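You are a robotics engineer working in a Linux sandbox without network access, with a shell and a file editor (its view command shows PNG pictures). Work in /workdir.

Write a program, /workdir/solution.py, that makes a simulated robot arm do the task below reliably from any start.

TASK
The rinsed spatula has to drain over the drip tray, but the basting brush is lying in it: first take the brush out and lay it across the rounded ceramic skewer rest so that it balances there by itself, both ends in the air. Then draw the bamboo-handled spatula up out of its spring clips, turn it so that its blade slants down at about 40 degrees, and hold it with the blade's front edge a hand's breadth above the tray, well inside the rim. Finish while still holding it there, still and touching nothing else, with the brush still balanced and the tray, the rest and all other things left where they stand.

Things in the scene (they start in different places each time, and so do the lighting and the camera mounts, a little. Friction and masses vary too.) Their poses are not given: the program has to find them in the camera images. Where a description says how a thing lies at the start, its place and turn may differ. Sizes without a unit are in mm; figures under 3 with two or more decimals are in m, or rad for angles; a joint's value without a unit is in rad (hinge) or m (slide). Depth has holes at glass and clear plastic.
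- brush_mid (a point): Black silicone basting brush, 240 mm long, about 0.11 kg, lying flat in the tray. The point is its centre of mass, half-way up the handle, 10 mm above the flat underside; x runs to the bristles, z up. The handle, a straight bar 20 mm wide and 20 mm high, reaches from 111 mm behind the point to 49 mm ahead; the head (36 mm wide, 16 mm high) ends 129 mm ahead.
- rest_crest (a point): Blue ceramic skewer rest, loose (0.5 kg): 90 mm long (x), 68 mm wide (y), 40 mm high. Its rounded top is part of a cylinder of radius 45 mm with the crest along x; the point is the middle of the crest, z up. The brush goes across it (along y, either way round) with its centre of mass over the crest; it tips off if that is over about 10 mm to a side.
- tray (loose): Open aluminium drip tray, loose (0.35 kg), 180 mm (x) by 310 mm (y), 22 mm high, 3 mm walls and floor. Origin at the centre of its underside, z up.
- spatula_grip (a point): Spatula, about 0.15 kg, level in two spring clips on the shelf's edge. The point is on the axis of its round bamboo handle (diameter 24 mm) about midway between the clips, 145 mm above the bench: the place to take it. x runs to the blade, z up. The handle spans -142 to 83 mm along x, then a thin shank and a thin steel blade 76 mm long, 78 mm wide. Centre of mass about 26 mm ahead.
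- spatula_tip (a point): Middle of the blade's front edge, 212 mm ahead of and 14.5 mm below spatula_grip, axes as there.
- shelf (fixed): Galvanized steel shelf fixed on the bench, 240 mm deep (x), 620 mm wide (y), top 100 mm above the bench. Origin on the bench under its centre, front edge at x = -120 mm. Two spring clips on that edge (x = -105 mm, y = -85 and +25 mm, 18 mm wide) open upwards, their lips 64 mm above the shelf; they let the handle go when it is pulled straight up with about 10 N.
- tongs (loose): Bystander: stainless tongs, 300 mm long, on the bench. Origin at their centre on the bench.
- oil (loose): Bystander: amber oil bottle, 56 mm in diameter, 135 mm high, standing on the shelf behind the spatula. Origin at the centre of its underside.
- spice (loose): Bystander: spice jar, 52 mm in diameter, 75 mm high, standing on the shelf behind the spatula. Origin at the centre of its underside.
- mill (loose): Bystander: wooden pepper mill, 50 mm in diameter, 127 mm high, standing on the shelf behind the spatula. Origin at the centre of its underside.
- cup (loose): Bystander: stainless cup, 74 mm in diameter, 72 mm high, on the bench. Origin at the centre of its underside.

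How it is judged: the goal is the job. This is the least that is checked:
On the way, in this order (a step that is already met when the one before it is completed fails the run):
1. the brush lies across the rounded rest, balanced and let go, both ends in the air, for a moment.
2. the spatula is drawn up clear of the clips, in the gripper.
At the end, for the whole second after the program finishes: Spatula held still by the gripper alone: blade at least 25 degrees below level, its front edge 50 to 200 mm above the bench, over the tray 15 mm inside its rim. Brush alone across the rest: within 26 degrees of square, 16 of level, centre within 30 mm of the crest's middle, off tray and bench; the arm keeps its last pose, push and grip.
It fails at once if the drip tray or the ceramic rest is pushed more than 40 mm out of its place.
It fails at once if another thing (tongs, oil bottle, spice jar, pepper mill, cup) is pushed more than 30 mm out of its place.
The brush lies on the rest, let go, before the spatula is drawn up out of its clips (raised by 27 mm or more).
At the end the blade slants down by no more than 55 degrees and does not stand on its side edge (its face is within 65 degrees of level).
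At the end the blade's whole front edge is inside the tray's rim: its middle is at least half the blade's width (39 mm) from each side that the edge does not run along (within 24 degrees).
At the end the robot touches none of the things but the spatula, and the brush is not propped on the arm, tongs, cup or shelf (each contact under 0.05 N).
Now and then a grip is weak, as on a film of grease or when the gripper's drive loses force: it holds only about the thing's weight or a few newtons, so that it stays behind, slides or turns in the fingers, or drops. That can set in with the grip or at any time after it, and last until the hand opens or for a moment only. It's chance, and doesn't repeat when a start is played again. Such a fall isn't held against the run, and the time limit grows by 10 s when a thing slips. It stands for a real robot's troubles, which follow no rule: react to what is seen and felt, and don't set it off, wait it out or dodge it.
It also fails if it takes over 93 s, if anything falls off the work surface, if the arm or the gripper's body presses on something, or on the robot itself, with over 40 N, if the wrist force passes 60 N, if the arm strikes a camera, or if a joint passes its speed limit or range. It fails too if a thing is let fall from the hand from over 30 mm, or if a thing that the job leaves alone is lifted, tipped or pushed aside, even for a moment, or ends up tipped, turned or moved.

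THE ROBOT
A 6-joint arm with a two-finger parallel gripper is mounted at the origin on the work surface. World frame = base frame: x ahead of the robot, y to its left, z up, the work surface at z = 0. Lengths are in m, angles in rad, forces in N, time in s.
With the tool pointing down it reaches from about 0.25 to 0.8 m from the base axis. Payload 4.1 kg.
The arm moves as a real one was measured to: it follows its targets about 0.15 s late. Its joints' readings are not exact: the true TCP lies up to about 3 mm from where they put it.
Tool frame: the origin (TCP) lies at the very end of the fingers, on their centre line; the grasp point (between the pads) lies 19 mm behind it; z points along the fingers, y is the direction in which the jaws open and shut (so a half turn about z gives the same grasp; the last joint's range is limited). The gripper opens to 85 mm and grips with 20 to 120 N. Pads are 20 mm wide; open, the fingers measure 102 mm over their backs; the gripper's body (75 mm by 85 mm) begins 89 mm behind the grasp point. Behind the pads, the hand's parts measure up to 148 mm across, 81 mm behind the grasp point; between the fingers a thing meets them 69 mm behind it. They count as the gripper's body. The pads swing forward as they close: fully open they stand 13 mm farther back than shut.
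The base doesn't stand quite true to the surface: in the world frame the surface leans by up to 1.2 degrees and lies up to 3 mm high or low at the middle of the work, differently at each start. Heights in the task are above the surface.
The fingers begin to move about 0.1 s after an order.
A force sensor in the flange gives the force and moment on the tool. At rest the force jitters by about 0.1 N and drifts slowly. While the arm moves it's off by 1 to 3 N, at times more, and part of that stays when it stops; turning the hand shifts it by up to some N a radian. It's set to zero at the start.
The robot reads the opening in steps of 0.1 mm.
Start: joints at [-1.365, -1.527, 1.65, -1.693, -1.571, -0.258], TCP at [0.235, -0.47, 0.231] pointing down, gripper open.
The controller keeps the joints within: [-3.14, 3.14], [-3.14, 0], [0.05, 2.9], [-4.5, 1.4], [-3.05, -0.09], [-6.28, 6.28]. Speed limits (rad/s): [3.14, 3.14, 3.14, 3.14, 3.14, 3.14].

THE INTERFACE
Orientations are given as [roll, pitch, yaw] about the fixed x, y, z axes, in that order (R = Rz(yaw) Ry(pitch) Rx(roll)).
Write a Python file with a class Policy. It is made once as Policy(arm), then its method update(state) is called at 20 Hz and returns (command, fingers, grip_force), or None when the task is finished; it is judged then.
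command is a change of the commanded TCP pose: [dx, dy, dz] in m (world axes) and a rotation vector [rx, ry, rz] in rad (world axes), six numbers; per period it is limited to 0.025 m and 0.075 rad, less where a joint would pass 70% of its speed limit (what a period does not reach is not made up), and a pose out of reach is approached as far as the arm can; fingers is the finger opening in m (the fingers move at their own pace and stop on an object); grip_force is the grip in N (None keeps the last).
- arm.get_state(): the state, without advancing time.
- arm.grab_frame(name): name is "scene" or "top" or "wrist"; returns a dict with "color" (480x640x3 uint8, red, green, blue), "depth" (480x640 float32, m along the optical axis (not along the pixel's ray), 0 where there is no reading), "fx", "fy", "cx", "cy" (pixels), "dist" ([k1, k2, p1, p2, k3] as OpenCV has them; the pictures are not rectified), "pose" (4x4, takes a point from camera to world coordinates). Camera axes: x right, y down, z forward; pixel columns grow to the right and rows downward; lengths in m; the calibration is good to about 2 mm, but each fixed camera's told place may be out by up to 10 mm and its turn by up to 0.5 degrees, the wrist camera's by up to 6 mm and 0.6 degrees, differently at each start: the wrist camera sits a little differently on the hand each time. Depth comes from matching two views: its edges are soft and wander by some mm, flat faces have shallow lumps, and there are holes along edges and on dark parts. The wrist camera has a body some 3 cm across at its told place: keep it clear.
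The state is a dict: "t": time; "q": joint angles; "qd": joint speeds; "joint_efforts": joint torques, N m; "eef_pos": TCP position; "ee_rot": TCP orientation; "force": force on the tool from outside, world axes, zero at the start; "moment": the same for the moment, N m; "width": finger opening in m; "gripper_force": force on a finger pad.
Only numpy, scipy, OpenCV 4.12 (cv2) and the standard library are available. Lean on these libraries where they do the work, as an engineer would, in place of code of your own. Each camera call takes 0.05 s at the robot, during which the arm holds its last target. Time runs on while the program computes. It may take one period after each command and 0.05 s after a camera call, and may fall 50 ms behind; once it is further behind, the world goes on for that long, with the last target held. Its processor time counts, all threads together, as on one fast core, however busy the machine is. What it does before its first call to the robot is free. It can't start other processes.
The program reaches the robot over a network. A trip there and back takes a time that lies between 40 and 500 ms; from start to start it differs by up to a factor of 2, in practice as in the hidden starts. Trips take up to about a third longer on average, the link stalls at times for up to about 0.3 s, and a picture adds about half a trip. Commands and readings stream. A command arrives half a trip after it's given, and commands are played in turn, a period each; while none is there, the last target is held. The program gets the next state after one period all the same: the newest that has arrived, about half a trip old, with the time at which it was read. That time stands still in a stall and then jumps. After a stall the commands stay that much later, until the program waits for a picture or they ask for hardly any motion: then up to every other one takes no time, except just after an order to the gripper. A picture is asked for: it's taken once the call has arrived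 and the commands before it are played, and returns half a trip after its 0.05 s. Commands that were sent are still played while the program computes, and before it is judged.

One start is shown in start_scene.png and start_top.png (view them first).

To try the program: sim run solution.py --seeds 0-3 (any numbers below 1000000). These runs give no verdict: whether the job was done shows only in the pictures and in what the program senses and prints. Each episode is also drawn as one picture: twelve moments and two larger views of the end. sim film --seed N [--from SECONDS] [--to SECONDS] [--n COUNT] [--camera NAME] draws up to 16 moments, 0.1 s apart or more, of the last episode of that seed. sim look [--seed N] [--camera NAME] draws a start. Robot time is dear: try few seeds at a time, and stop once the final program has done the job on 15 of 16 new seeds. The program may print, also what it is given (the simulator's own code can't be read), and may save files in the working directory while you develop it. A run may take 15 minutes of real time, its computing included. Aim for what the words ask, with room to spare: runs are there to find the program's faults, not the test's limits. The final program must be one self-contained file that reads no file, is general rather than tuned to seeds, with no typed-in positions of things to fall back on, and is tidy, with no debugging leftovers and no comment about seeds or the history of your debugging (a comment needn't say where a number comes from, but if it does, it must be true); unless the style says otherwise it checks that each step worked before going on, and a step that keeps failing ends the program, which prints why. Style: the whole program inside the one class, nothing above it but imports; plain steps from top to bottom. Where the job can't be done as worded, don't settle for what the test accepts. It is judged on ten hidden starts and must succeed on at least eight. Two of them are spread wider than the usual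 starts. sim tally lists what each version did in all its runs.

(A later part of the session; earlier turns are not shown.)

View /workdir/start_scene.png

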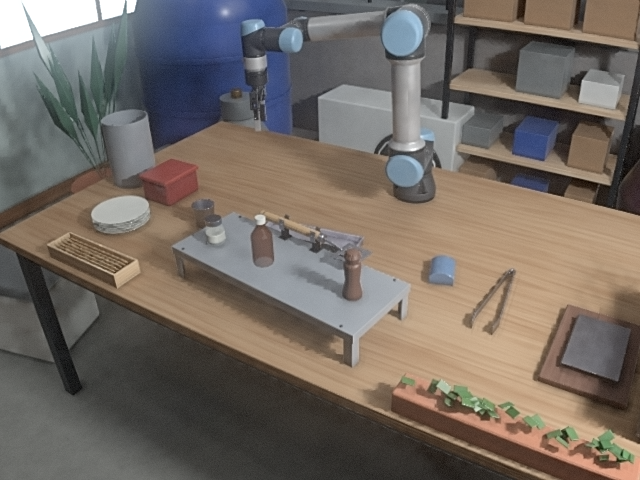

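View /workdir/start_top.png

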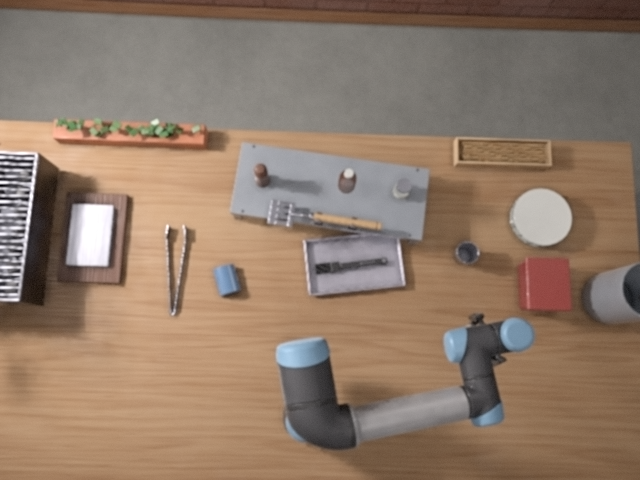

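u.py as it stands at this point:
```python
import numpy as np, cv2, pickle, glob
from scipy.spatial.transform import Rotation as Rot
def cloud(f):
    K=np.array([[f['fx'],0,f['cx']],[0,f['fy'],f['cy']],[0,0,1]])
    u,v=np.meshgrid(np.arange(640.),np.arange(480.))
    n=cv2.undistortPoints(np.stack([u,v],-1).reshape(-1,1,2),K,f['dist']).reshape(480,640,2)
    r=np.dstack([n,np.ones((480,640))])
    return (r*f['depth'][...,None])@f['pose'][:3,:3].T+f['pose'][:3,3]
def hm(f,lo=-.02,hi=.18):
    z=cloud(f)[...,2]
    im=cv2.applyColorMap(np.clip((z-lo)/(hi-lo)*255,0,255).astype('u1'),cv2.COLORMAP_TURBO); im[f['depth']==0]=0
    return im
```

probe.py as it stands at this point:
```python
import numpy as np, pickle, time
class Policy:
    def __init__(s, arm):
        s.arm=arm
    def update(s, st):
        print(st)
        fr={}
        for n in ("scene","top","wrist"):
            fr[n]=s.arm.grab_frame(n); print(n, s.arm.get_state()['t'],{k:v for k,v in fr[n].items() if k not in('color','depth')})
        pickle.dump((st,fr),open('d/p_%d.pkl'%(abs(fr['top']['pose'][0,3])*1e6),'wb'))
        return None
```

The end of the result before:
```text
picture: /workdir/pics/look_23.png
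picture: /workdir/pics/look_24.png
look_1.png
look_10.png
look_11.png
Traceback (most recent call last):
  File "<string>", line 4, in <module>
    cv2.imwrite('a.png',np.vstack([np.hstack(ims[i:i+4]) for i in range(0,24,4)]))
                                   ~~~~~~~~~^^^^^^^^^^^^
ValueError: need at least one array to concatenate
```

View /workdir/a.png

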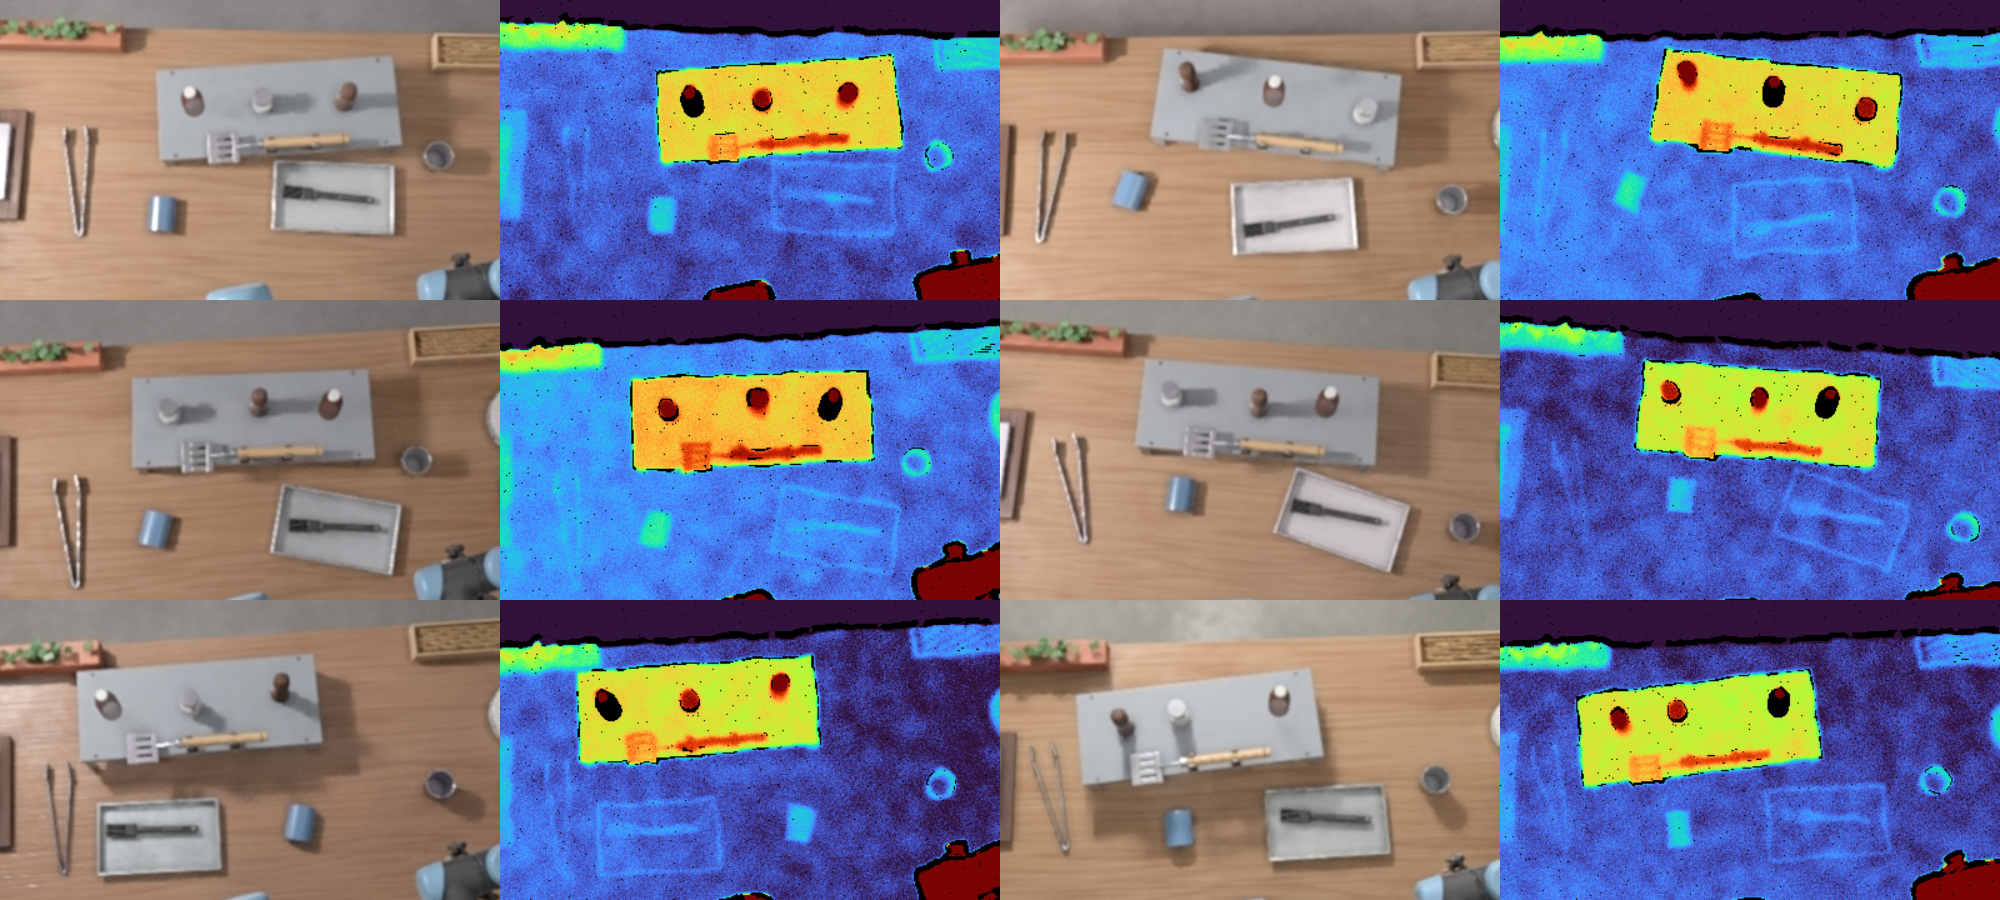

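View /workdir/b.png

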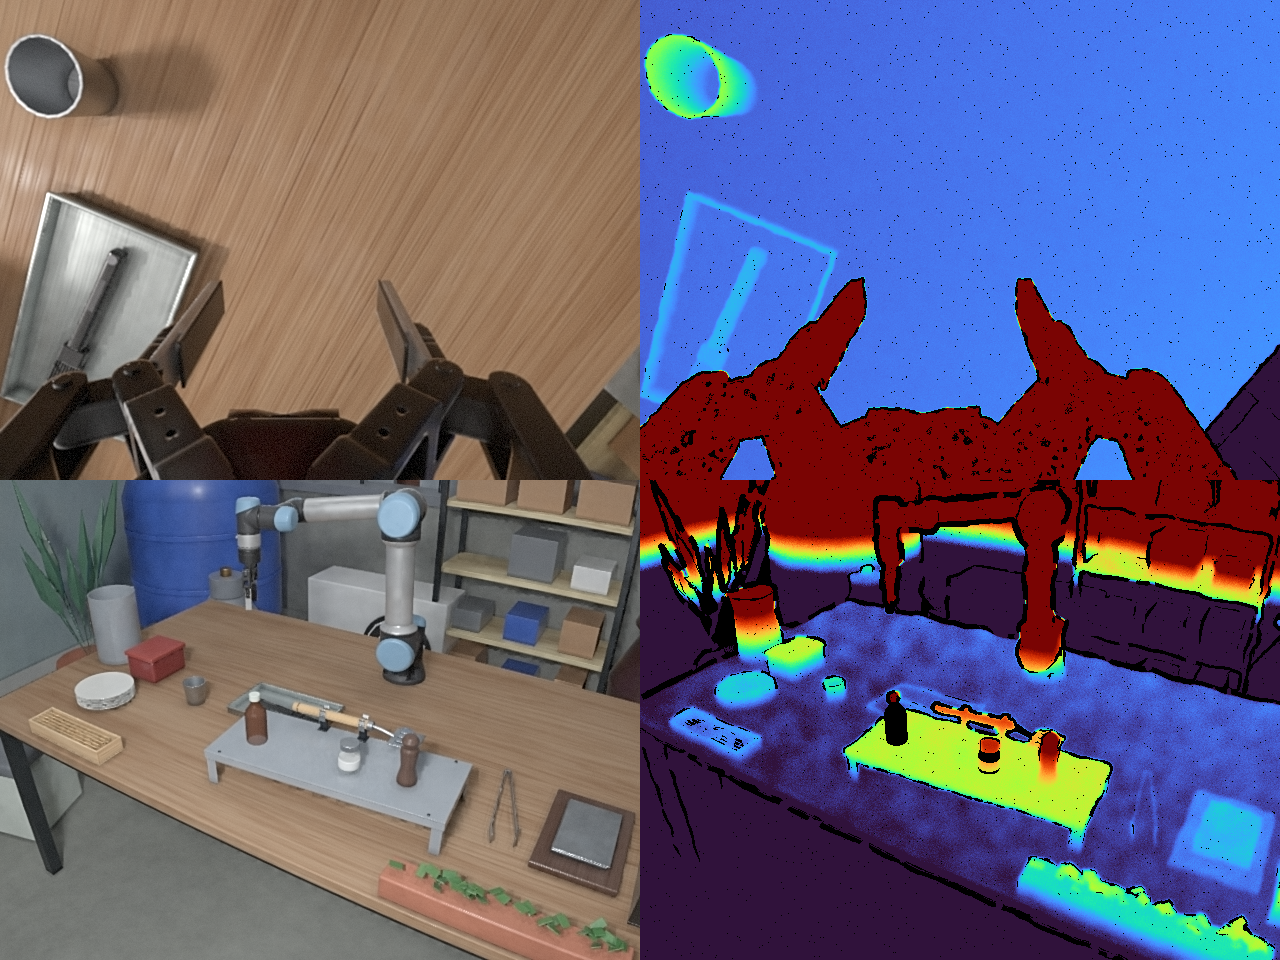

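```bash
cd /workdir; python3 -c "
from u import *
ims=[cv2.imread(p) for p in sorted(glob.glob('pics/look*'))][:24];print(ims[0].shape)
ims=[cv2.resize(i,(640,480))[90:370,100:560] for i in ims]
cv2.imwrite('a.png',np.vstack([np.hstack(ims[i:i+4]) for i in range(0,24,4)]))
rows=[]
for p in sorted(glob.glob('d/p_*')):
    st,fr=pickle.load(open(p,'rb')); f=fr['wrist']
    d=cv2.applyColorMap(np.clip((f['depth']-.1)/.12*255,0,255).astype('u1'),cv2.COLORMAP_TURBO)
    rows.append(np.hstack([cv2.resize(x[250:410,150:450],None,fx=1.6,fy=1.6) for x in (f['color'][...,::-1],d)]))
cv2.imwrite('b.png',np.hstack([np.vstack(rows[:3]),np.vstack(rows[3:])]))
"
```

View /workdir/a.png

View /workdir/b.png

```text
(480, 640, 3)
```

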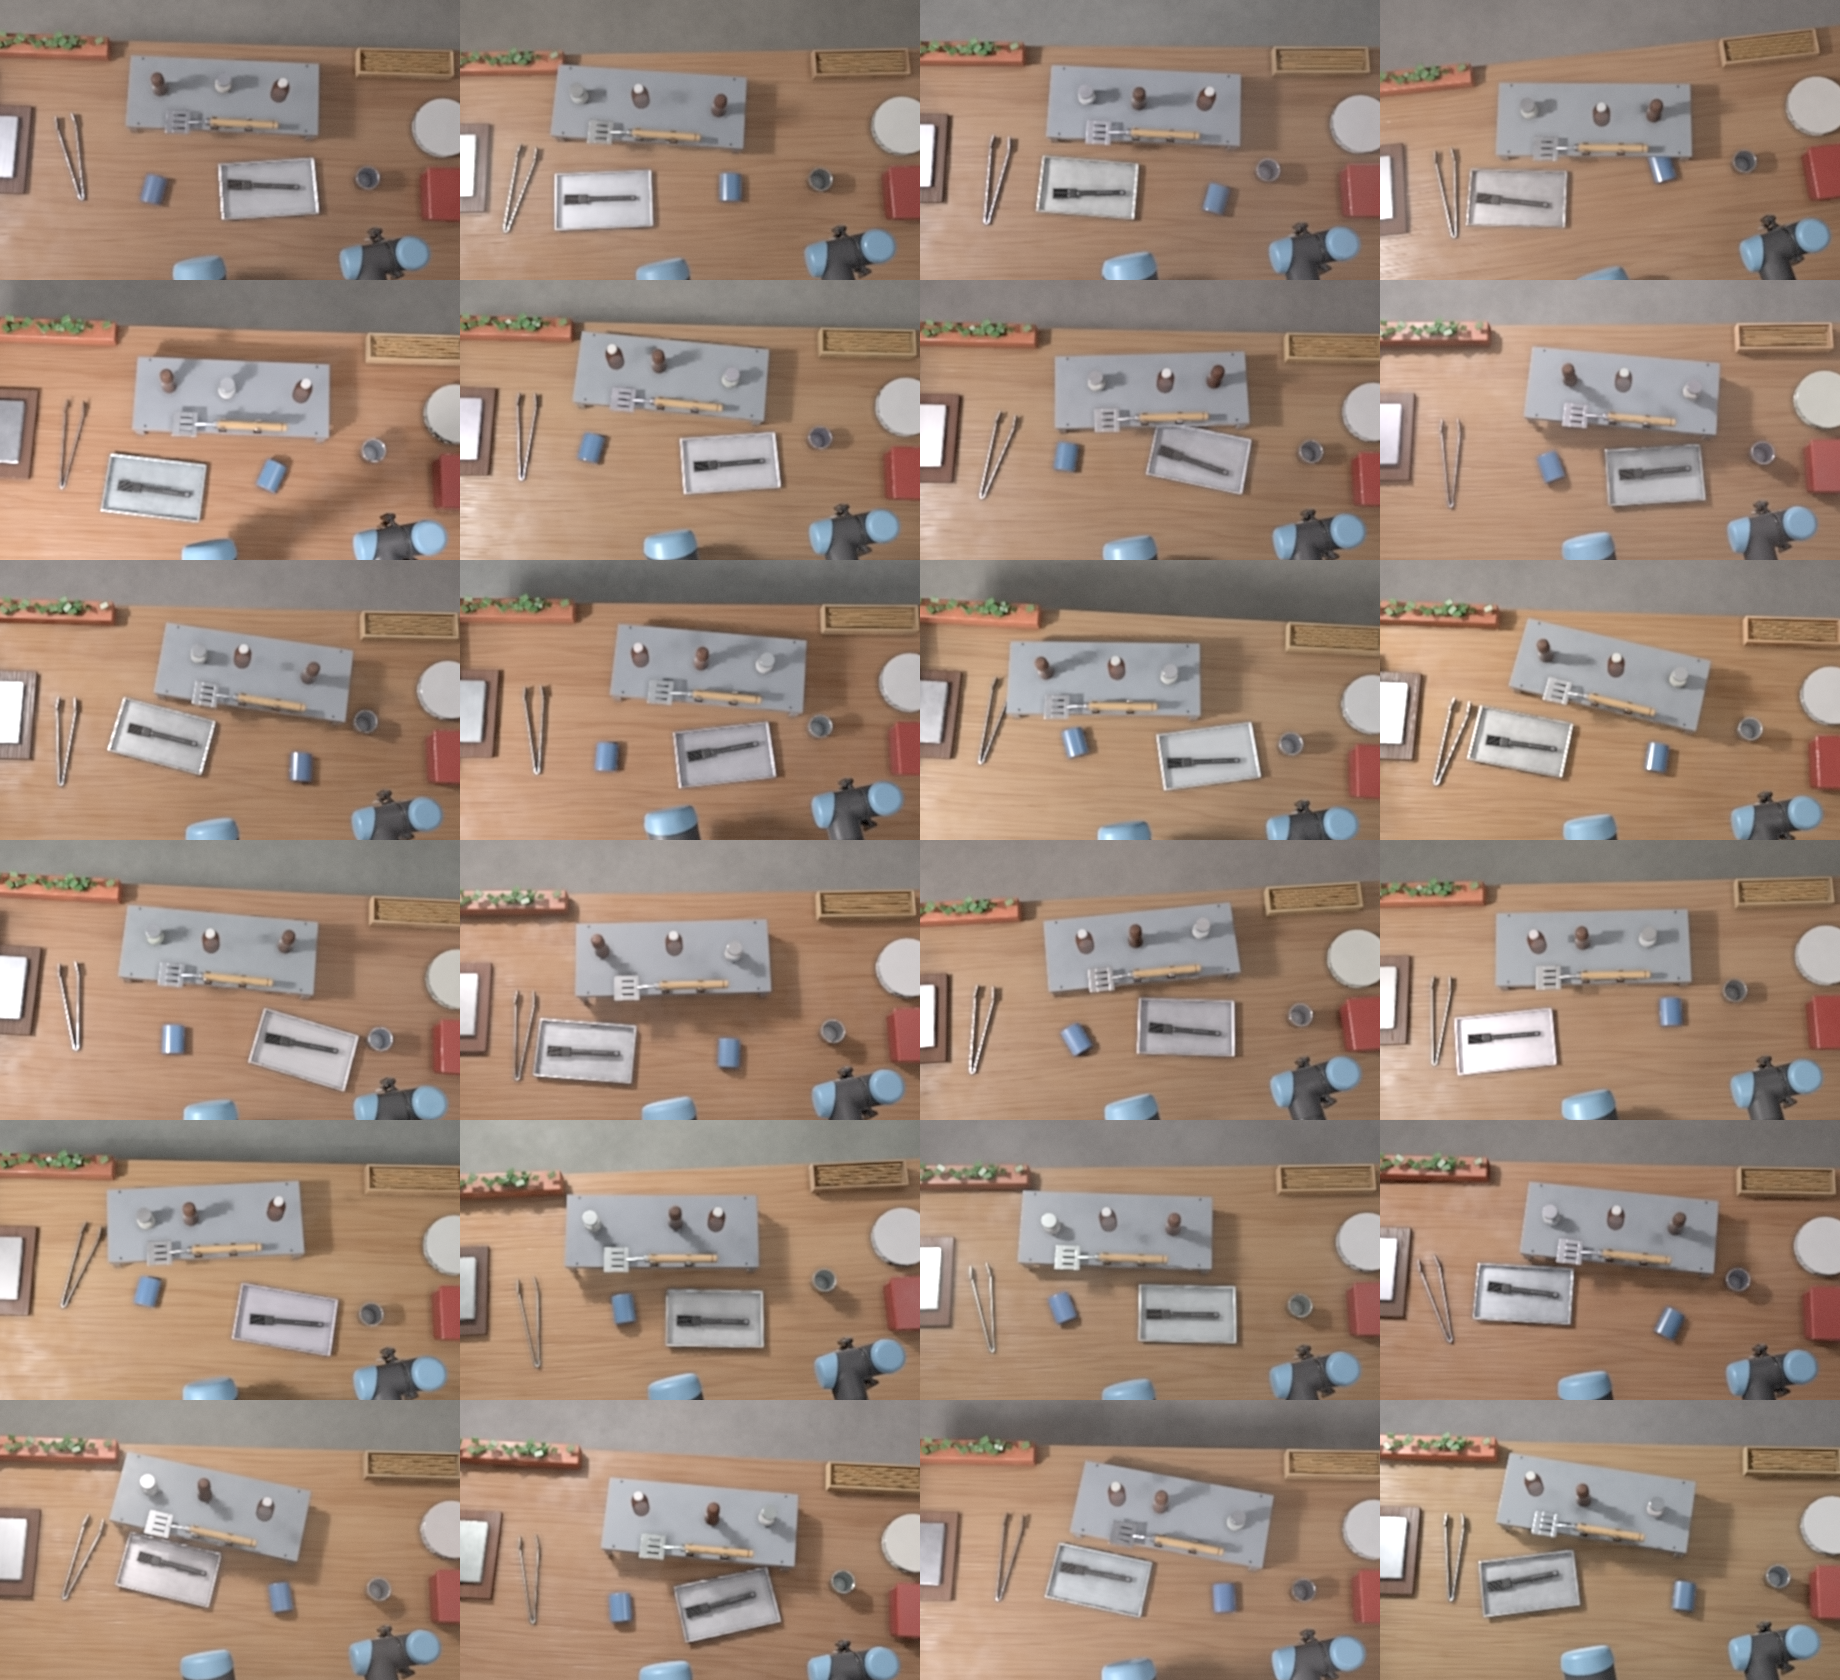

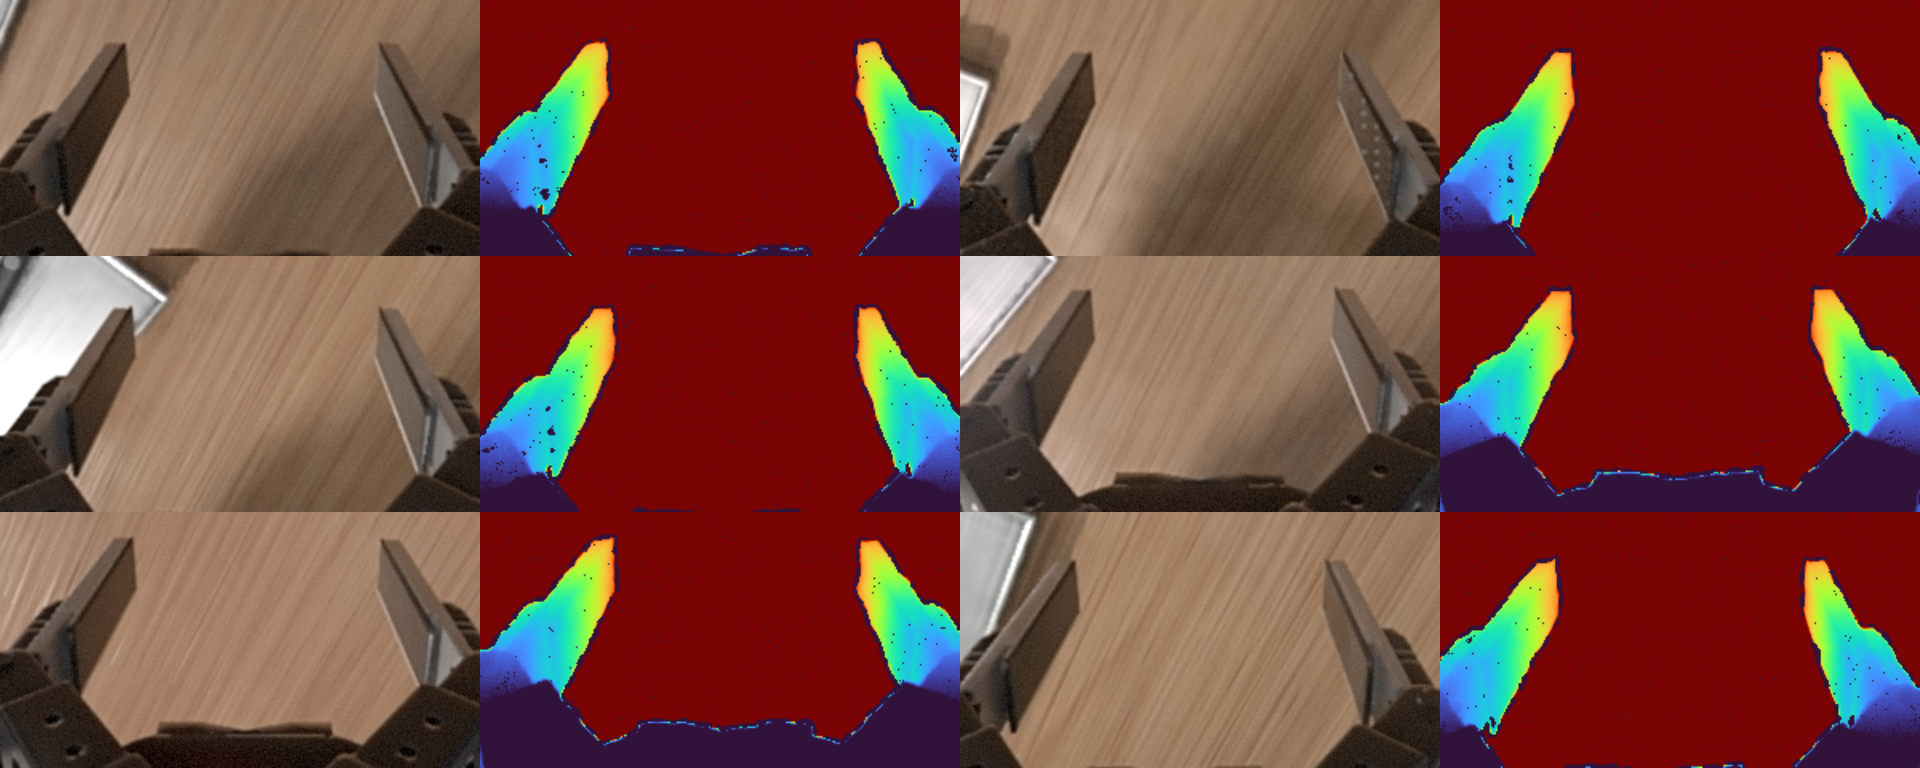

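```bash
cd /workdir; cat > probe.py <<'E'
import numpy as np, pickle, time, cv2
from scipy.spatial.transform import Rotation as Rot
class Policy:
    def __init__(s, arm):
        s.arm=arm; s.g=s.run(); s.w=.085
    def update(s, st):
        s.st=st
        return next(s.g,None)
    def cloud(s,f):
        K=np.array([[f['fx'],0,f['cx']],[0,f['fy'],f['cy']],[0,0,1]])
        u,v=np.meshgrid(np.arange(640.),np.arange(480.))
        n=cv2.undistortPoints(np.stack([u,v],-1).reshape(-1,1,2),K,f['dist']).reshape(480,640,2)
        r=np.dstack([n,np.ones((480,640))])
        return (r*f['depth'][...,None])@f['pose'][:3,:3].T+f['pose'][:3,3]
    def move(s,p,yaw):
        R=Rot.from_euler('xyz',[np.pi,0,yaw]); d=np.r_[p-s.p,(R*s.R.inv()).as_rotvec()]
        n=int(max(np.linalg.norm(d[:3])/.013,np.linalg.norm(d[3:])/.045,10))
        for k in np.diff((1-np.cos(np.linspace(0,np.pi,n+1)))/2): yield d*k,s.w,40
        s.p,s.R=p,R
        for k in range(8): yield np.zeros(6),s.w,40
    def blob(s,m,P,L):
        n,l=cv2.connectedComponents(cv2.morphologyEx(m.astype('u1'),cv2.MORPH_CLOSE,np.ones((5,5))));out=[]
        for i in range(1,n):
            q=P[(l==i)&m]
            if len(q)<80: continue
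            c=q.mean(0);V=np.linalg.svd((q-c)[:,:2],full_matrices=0)[2];e=np.ptp((q-c)[:,:2]@V.T,axis=0)
            out.append((np.abs(e-L).sum(),c,V[0],e))
        out.sort(key=lambda x:x[0]);print(out[:2]);return out[0][1:3]
    def run(s):
        np.set_printoptions(precision=3,suppress=True)
        s.p=s.st['eef_pos'];s.R=Rot.from_euler('xyz',s.st['ee_rot']);D={}
        def snap(k,n='wrist'):
            f=s.arm.grab_frame(n);f['st']=s.arm.get_state();D[k]=f;return f
        f=snap('top','top');snap('start');P=s.cloud(f);c=f['color'].astype(float);r,g,b=c.transpose(2,0,1)
        rad=np.hypot(P[...,0],P[...,1]);ok=(f['depth']>0)&(rad<.8)&(rad>.25)&(P[...,2]>-.03);z=P[...,2]
        rest=s.blob(ok&(z<.07)&(b>1.25*r),P,[.09,.068]);br=s.blob(ok&(z<.06)&(c.max(2)<95)&(r<1.25*b),P,[.24,.036]);sp=s.blob(ok&(z>.11)&(z<.19)&(r>1.25*b),P,[.225,.024])
        def yaw(v): return np.arctan2(*(v*-np.sign(v[1]))[::-1])
        def over(c,y,z,o): return np.r_[c[0]-o*np.cos(y),c[1]-o*np.sin(y),z]
        y=yaw(br[1]);yield from s.move(over(br[0],y,.32,.08),y);snap('tray')
        yield from s.move(over(br[0],y,.2,.05),y);snap('brush')
        y=yaw(rest[1][::-1]*[1,-1]);yield from s.move(over(rest[0],y,.2,.08),y);snap('rest')
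        yield from s.move(over(rest[0],y+3.1,.2,.08),y+3.1);snap('rest2')
        yield from s.move(over(rest[0],y+1.5,.28,.08),y+1.5)
        y=yaw(sp[1]);yield from s.move(over(sp[0],y,.28,.08),y);snap('spat')
        s.w=0;yield from s.move(s.p,y);yield from s.move(s.p,y);snap('shut');print(s.st['eef_pos']-s.p,s.st['width'],s.st['gripper_force'])
        pickle.dump(D,open('d/q_%d.pkl'%(abs(f['pose'][0,3])*1e6),'wb'))
E
for s in 15 21 24 33; do sim run probe.py --seeds $s; ls -t d | head -1; done
python3 -c "
from u import *
rows=[]
for p in sorted(glob.glob('d/q_*')):
    D=pickle.load(open(p,'rb'))
    rows.append(np.hstack([D[k]['color'][:400,80:560,::-1] for k in ('tray','brush','rest','spat')]))
rows.append(np.hstack([hm(D[k],*r)[:400,80:560] for k,r in (('tray',(-.01,.05)),('brush',(-.01,.05)),('rest',(-.01,.05)),('spat',(.09,.18)))]))
cv2.imwrite('a.png',np.vstack(rows))"
```

View /workdir/a.png

```text
seed 15: stopped at 0.77 s: the program stopped with an error, or used up its computing time (0.77 s)
  peaks (forces smoothed over 0.04 s; joint_speed as a share of its limit): {'wrist_N': 0.02, 'joint_speed': 0.0}
  printed:
    Traceback (most recent call last):
      File "/workdir/probe.py", line 8, in update
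        return next(s.g,None)
      File "/workdir/probe.py", line 36, in run
        rest=s.blob(ok&(z<.07)&(b>1.25*r),P,[.09,.068]);br=s.blob(ok&(z<.06)&(c.max(2)<95)&(r<1.25*b),P,[.24,.036]);sp=s.blob(ok&(z>.11)&(z<.19)&(r>1.25*b),P,[.225,.024])
                                                           ~~~~~~^^^^^^^^^^^^^^^^^^^^^^^^^^^^^^^^^^^^^^^^^^^^^^^^^^
      File "/workdir/probe.py", line 28, in blob
        out.sort(key=lambda x:x[0]);print(out[:2]);return out[0][1:3]
                                                          ~~~^^^
    IndexError: list index out of range
    [(np.float64(0.017699898343018897), array([ 0.415, -0.186,  0.035]), array([-0.995, -0.098]), array([0.083, 0.057]))]
    []
1 run
p_155768.pkl
seed 21: ran (18.66 s, 0.07 s of it while the program computed)
  peaks (forces smoothed over 0.04 s; joint_speed as a share of its limit): {'wrist_N': 1.98, 'joint_speed': 0.64}
  printed:
    [(np.float64(0.04241421597628316), array([ 0.523, -0.22 ,  0.046]), array([-0.981, -0.193]), array([0.071, 0.045]))]
    [(np.float64(0.19342450424844515), array([ 0.516, -0.482,  0.035]), array([-0.744, -0.668]), array([0.059, 0.048]))]
    [(np.float64(0.018811916823500967), array([ 0.585, -0.051,  0.154]), array([0.109, 0.994]), array([0.214, 0.032])), (np.float64(0.15505348047734546), array([ 0.388, -0.685,  0.116]), array([-0.934, -0.357]), array([0.083, 0.037]))]
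    [-0. -0.  0.] 0.0 0.0
seed 21 drawn, picture: /workdir/pics/film_8_21.png
1 run
q_210840.pkl
seed 24: ran (18.56 s, 0.07 s of it while the program computed)
  peaks (forces smoothed over 0.04 s; joint_speed as a share of its limit): {'wrist_N': 1.93, 'joint_speed': 0.51}
  printed:
    [(np.float64(0.015330055506682344), array([0.48 , 0.265, 0.037]), array([-0.989,  0.146]), array([0.082, 0.061]))]
    [(np.float64(0.02160506841077607), array([ 0.489, -0.112,  0.008]), array([-0.331, -0.944]), array([0.222, 0.032])), (np.float64(0.18469663153776691), array([ 0.52 , -0.536,  0.008]), array([-0.901, -0.434]), array([0.058, 0.039]))]
    [(np.float64(0.025703721976793895), array([ 0.592, -0.078,  0.14 ]), array([ 0.074, -0.997]), array([0.212, 0.037])), (np.float64(0.19020521283022346), array([ 0.709, -0.207,  0.148]), array([0.11 , 0.994]), array([0.038, 0.02 ]))]
    [0. 0. 0.] 0.0 0.0
seed 24 drawn, picture: /workdir/pics/film_9_24.png
1 run
q_141468.pkl
seed 33: ran (19.03 s, 0.07 s of it while the program computed)
  peaks (forces smoothed over 0.04 s; joint_speed as a share of its limit): {'wrist_N': 1.93, 'joint_speed': 0.51}
  printed:
    [(np.float64(0.009950929681879273), array([0.484, 0.237, 0.039]), array([-0.985,  0.171]), array([0.085, 0.063]))]
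    [(np.float64(0.029962900681034695), array([ 0.396, -0.185,  0.026]), array([-0.061, -0.998]), array([0.217, 0.03 ])), (np.float64(0.18301817425239156), array([ 0.426, -0.489,  0.039]), array([-0.905, -0.425]), array([0.058, 0.035]))]
    [(np.float64(0.020114774054700253), array([ 0.603, -0.011,  0.152]), array([-0.066,  0.998]), array([0.21 , 0.029])), (np.float64(0.15393342427280923), array([ 0.37 , -0.694,  0.117]), array([-0.954, -0.299]), array([0.083, 0.036]))]
    [-0. -0.  0.] 0.0 0.0
seed 33 drawn, picture: /workdir/pics/film_10_33.png
1 run
q_204823.pkl
```

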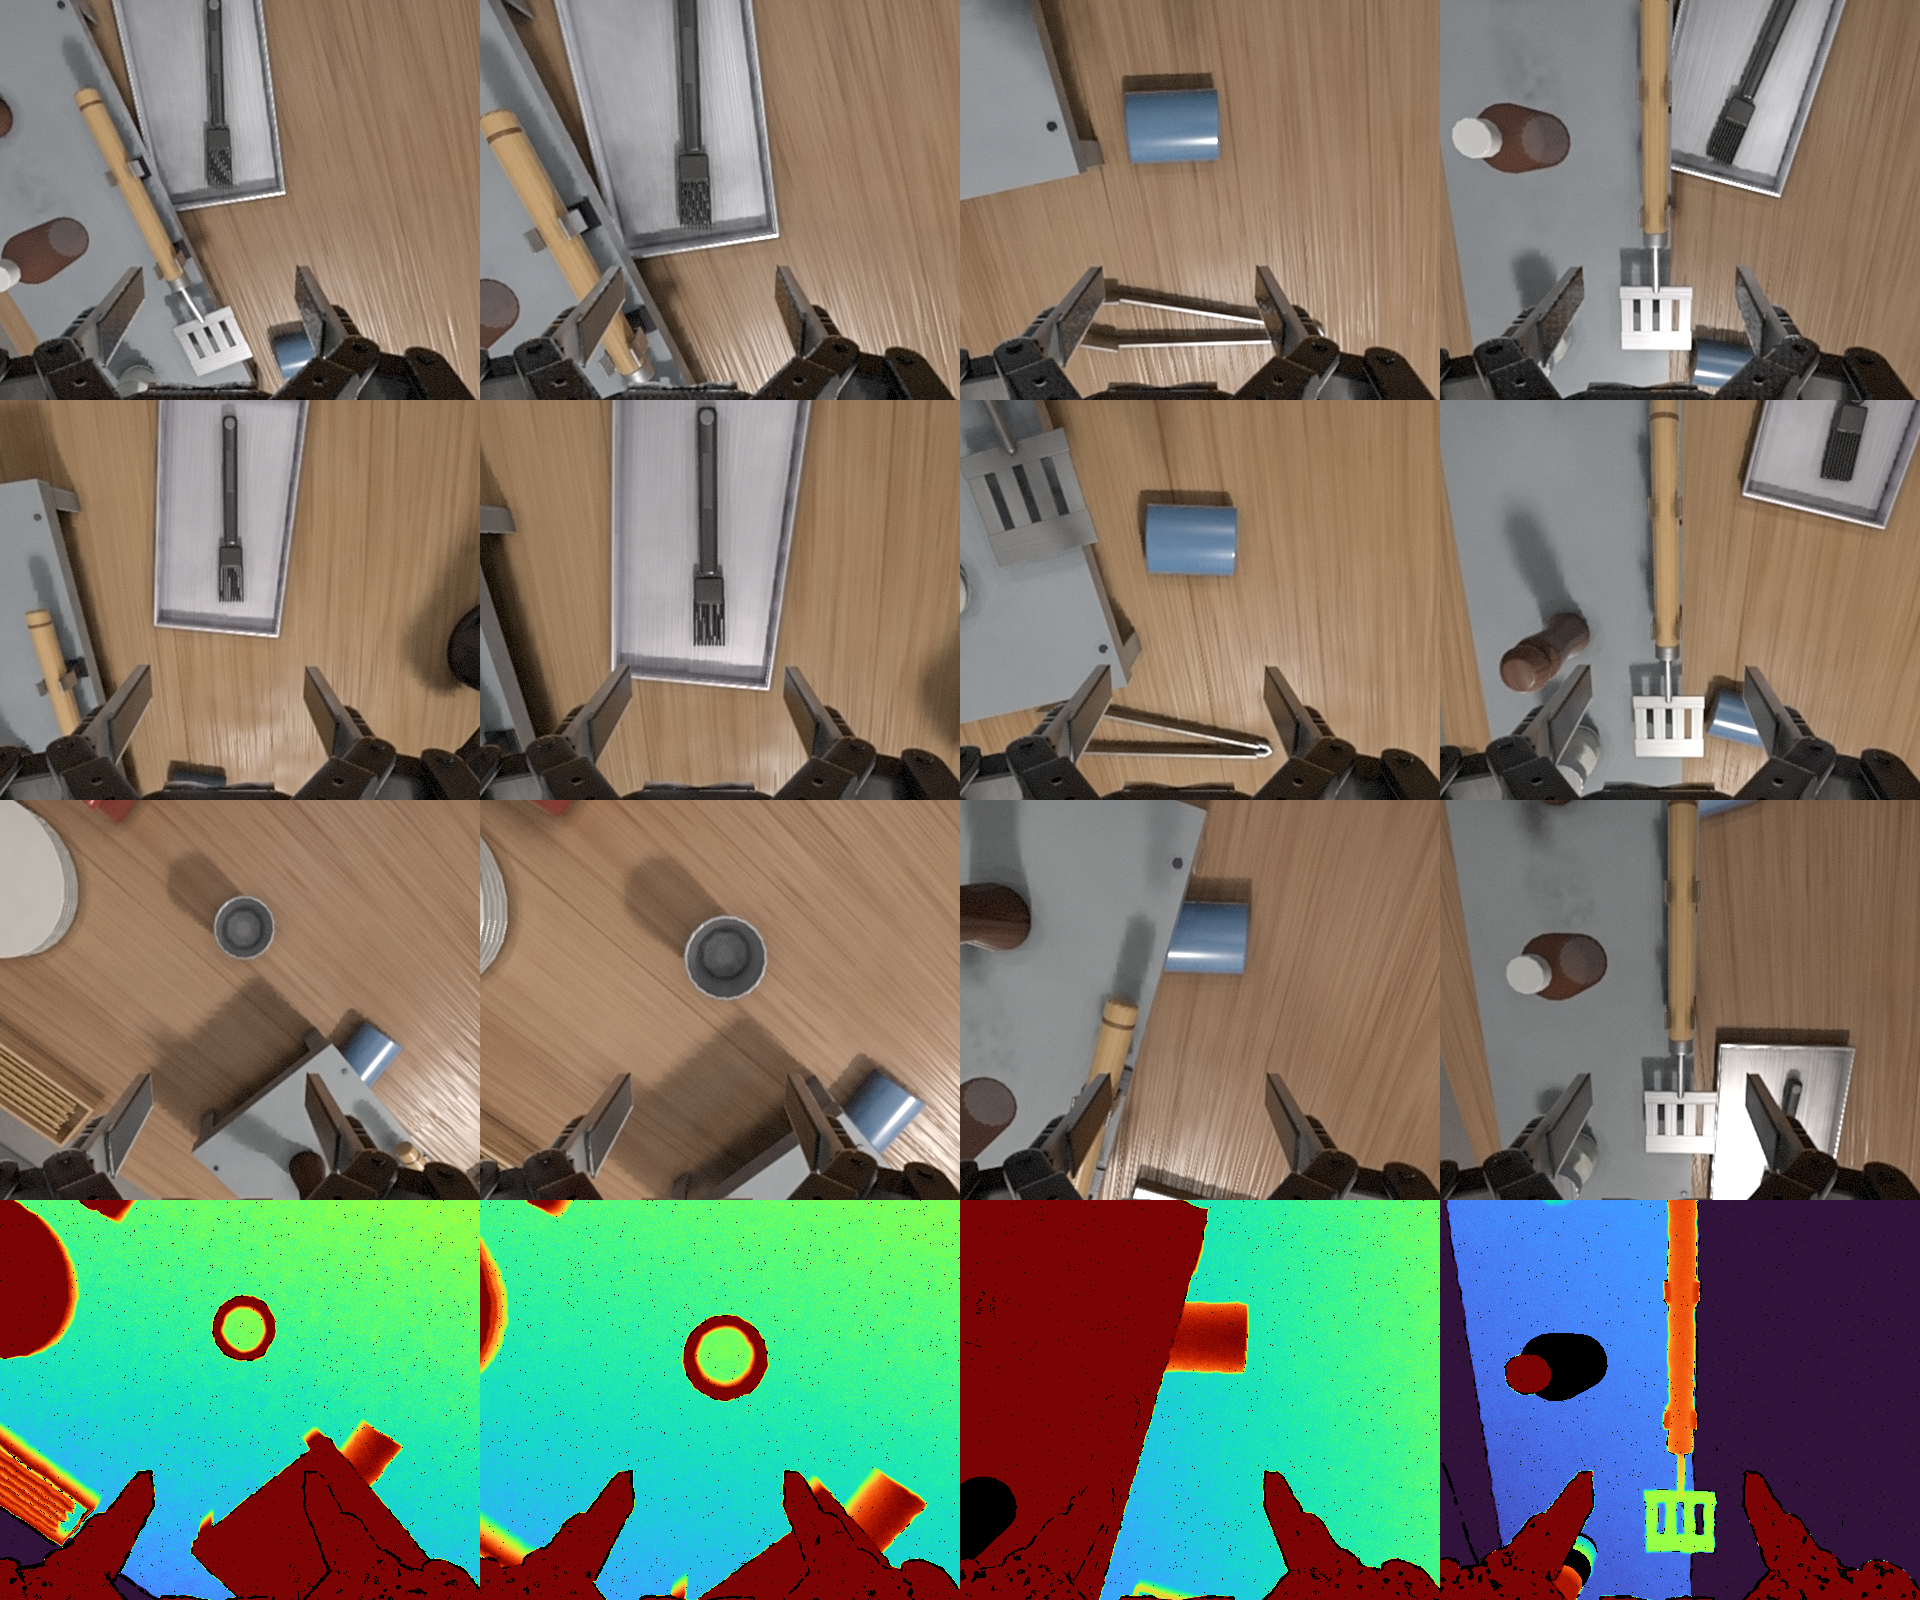

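```bash
cd /workdir; cat > an.py <<'E'
from u import *
from scipy.optimize import least_squares
np.set_printoptions(precision=1,suppress=True,linewidth=200)
def tool(f,st):
    return (cloud(f)-st['eef_pos'])@Rot.from_euler('xyz',st['ee_rot']).as_matrix()
def plane(q):
    A=np.c_[q[:,:2],np.ones(len(q))];m=np.ones(len(q),bool)
    for t in (.015,.008,.004,.003,.002): c=np.linalg.lstsq(A[m],q[m,2],rcond=None)[0];m=abs(A@c-q[:,2])<t
    return c
S=[(fr['wrist'],st,None) for st,fr in (pickle.load(open(p,'rb')) for p in sorted(glob.glob('d/p_*')))]
S+=[(D['start'],D['start']['st'],D) for D in (pickle.load(open(p,'rb')) for p in sorted(glob.glob('d/q_*')))]
def cal(f,st):
    T=tool(f,st)*1e3;d=f['depth'];m=(d>0)&(d<.21);m=cv2.morphologyEx(m.astype('u1'),cv2.MORPH_OPEN,np.ones((3,3)))>0;q=T[m];o=[]
    for s in(-1,1):
        a=q[(q[:,1]*s>0)&(q[:,2]>-42)];b=a[a[:,2]<-24]
        x=np.percentile(b[:,0],85);inner=b[(b[:,0]<x-6)&(b[:,0]>x-16)]
        o.append([x,np.median(inner[:,1]),np.percentile(a[:,2],98)])
    o=np.array(o);return np.r_[o.mean(0),o[1]-o[0]]
for f,st,D in S:
    print(cal(f,st))
    if D:
        cs=[]
        for k in('tray','brush','rest','rest2','spat'):
            g=D[k];P=cloud(g);q=P[(g['depth']>0)&(abs(P[...,2])<.03)][::20];c=plane(q);h=P[...,2]-P[...,:2]@c[:2]-c[2]
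            sh=h[(abs(h-.1)<.01)]
            print('   ',k,cal(g,g['st']),'plane',c[:2]*1e3,'%.1f'%(c@[.5,0,1]*1e3),'shelf %.1f'%(np.median(sh)*1e3))
            if 'rest' in k:
                r,_,b=g['color'].astype(float).transpose(2,0,1);q=P[(h>.028)&(h<.05)&(b>1.25*r)];q=q[np.linalg.norm(q-np.median(q,0),axis=1)<.06];m=q.mean(0)
                y=g['st']['ee_rot'][2]
                s=least_squares(lambda p:np.hypot((q-m)[:,:2]@[np.cos(p[0]),np.sin(p[0])]-p[1],q[:,2]-p[2]+.045)-.045,[y,0,.04],loss='soft_l1',f_scale=.001)
                u=np.array([np.cos(s.x[0]),np.sin(s.x[0])]);cs.append((m[:2]+u*s.x[1],u,m));print('      ',np.degrees(s.x[0]),s.x[1:]*1e3,s.fun.std()*1e3)
        print('  x err from turn',(cs[0][0]-cs[1][0])@cs[0][1]*500,'y',(cs[0][2]-cs[1][2])[:2]@(cs[0][1][::-1]*[1,-1])*500)
im=np.zeros((600,1600,3),'u1')
for i,k in enumerate(('spat','shut')):
    g=D[k];T=tool(g,g['st'])*1e3;m=(g['depth']>0)&(T[...,2]<5);q=T[m]
    im[np.clip(q[:,2]*4+570,0,599).astype(int),np.clip(q[:,1]*4+400,0,799).astype(int)+800*i]=255
im[10::40]=(0,0,160);im[:,::40]=(0,0,160)
D=S[7][2]
cv2.imwrite('a.png',np.vstack([im,np.hstack([cv2.resize(D['shut']['color'],(800,600)),cv2.resize(D['brush']['color'][:270,130:490],(800,600),interpolation=cv2.INTER_CUBIC)])[...,::-1]]))
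E
python3 an.py
```

View /workdir/a.png

```text
[10.1  1.2 -6.  -0.3 85.7  0.3]
[ 5.2  1.8 -4.7 -0.6 85.4 -1.6]
[13.8  2.4 -2.8 -0.3 85.3 -0. ]
[ 6.5  2.8 -7.5  0.4 85.8 -0.8]
[10.8  1.3 -5.5  0.5 85.6  0.7]
[ 7.2 -3.  -8.6  0.3 85.4  2.8]
[14.4 -3.6 -2.9  0.4 85.3  6. ]
    tray [14.4 -3.5 -4.4  0.3 84.9  1.5] plane [18.1  5.9] 1.1 shelf 98.6
    brush [14.1 -3.6 -3.2  0.8 84.8  1.5] plane [20.2  5.1] 1.1 shelf 97.7
    rest [14.2 -3.5 -3.3  0.5 84.7  2.7] plane [20.   9.5] 3.2 shelf 99.9
       -96.31269575083884 [-2.2 45.7] 0.8962275484627262
    rest2 [14.3 -3.5 -3.6  0.4 84.7  2.7] plane [ 8.5 17.2] 0.2 shelf 100.0
       83.72879417875336 [ 1.7 44.5] 0.8578271468221685
    spat [14.  -3.6 -4.7  0.7 84.5 -2.6] plane [19.1  8. ] 0.6 shelf 99.4
  x err from turn 4.784732131761431 y -4.963812244810195
[14.7  1.  -5.9 -1.2 86.2  1.8]
    tray [14.9  1.1 -3.3 -1.1 85.7  2.4] plane [-12.  -12.9] -2.5 shelf 100.1
    brush [14.8  1.  -4.3 -1.1 85.7  1.9] plane [-12.  -13.3] -2.0 shelf 99.8
    rest [14.9  1.1 -4.7 -0.9 85.6  4.6] plane [ -9.  -11.6] 0.8 shelf 100.5
       -101.07949986509185 [-0.7 38.5] 0.9425802711390332
    rest2 [14.7  0.9 20.4 -1.  85.7 47. ] plane [-18.3  -4.5] -1.6 shelf 100.6
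       78.80287732382908 [-0.7 37.9] 0.9651089815484113
    spat [14.7  1.  -3.9 -0.9 85.5  0.7] plane [-10.  -13.4] -1.5 shelf 100.3
  x err from turn 5.380301777228539 y 0.48380731357937207
[11.7  1.3 -6.6  0.4 85.  -4.3]
    tray [11.8  1.3 -5.6  0.3 84.6 -1.7] plane [-23.3  -9.9] 8.0 shelf 99.2
    brush [11.8  1.3 -5.5  0.5 84.5  3.1] plane [-24.  -10.7] 7.0 shelf 99.5
    rest [ 52.8 -48.3  12.  -81.3 183.9 -36.8] plane [-23.  -15.6] 6.0 shelf 99.7
       -7.297520831904162 [  1.3 132.3] 5.070477897273269
    rest2 [ 46.1  51.8  19.   69.1 185.2  46. ] plane [-15.3 -10.8] 6.6 shelf 99.6
       98.81820120796024 [-0.2 48.9] 1.141977492426579
    spat [11.8  1.3 -6.5  0.5 84.3 -3.3] plane [-21.4 -13.1] 8.0 shelf 99.4
  x err from turn 0.46117022124985874 y 2.9136895221918553
```

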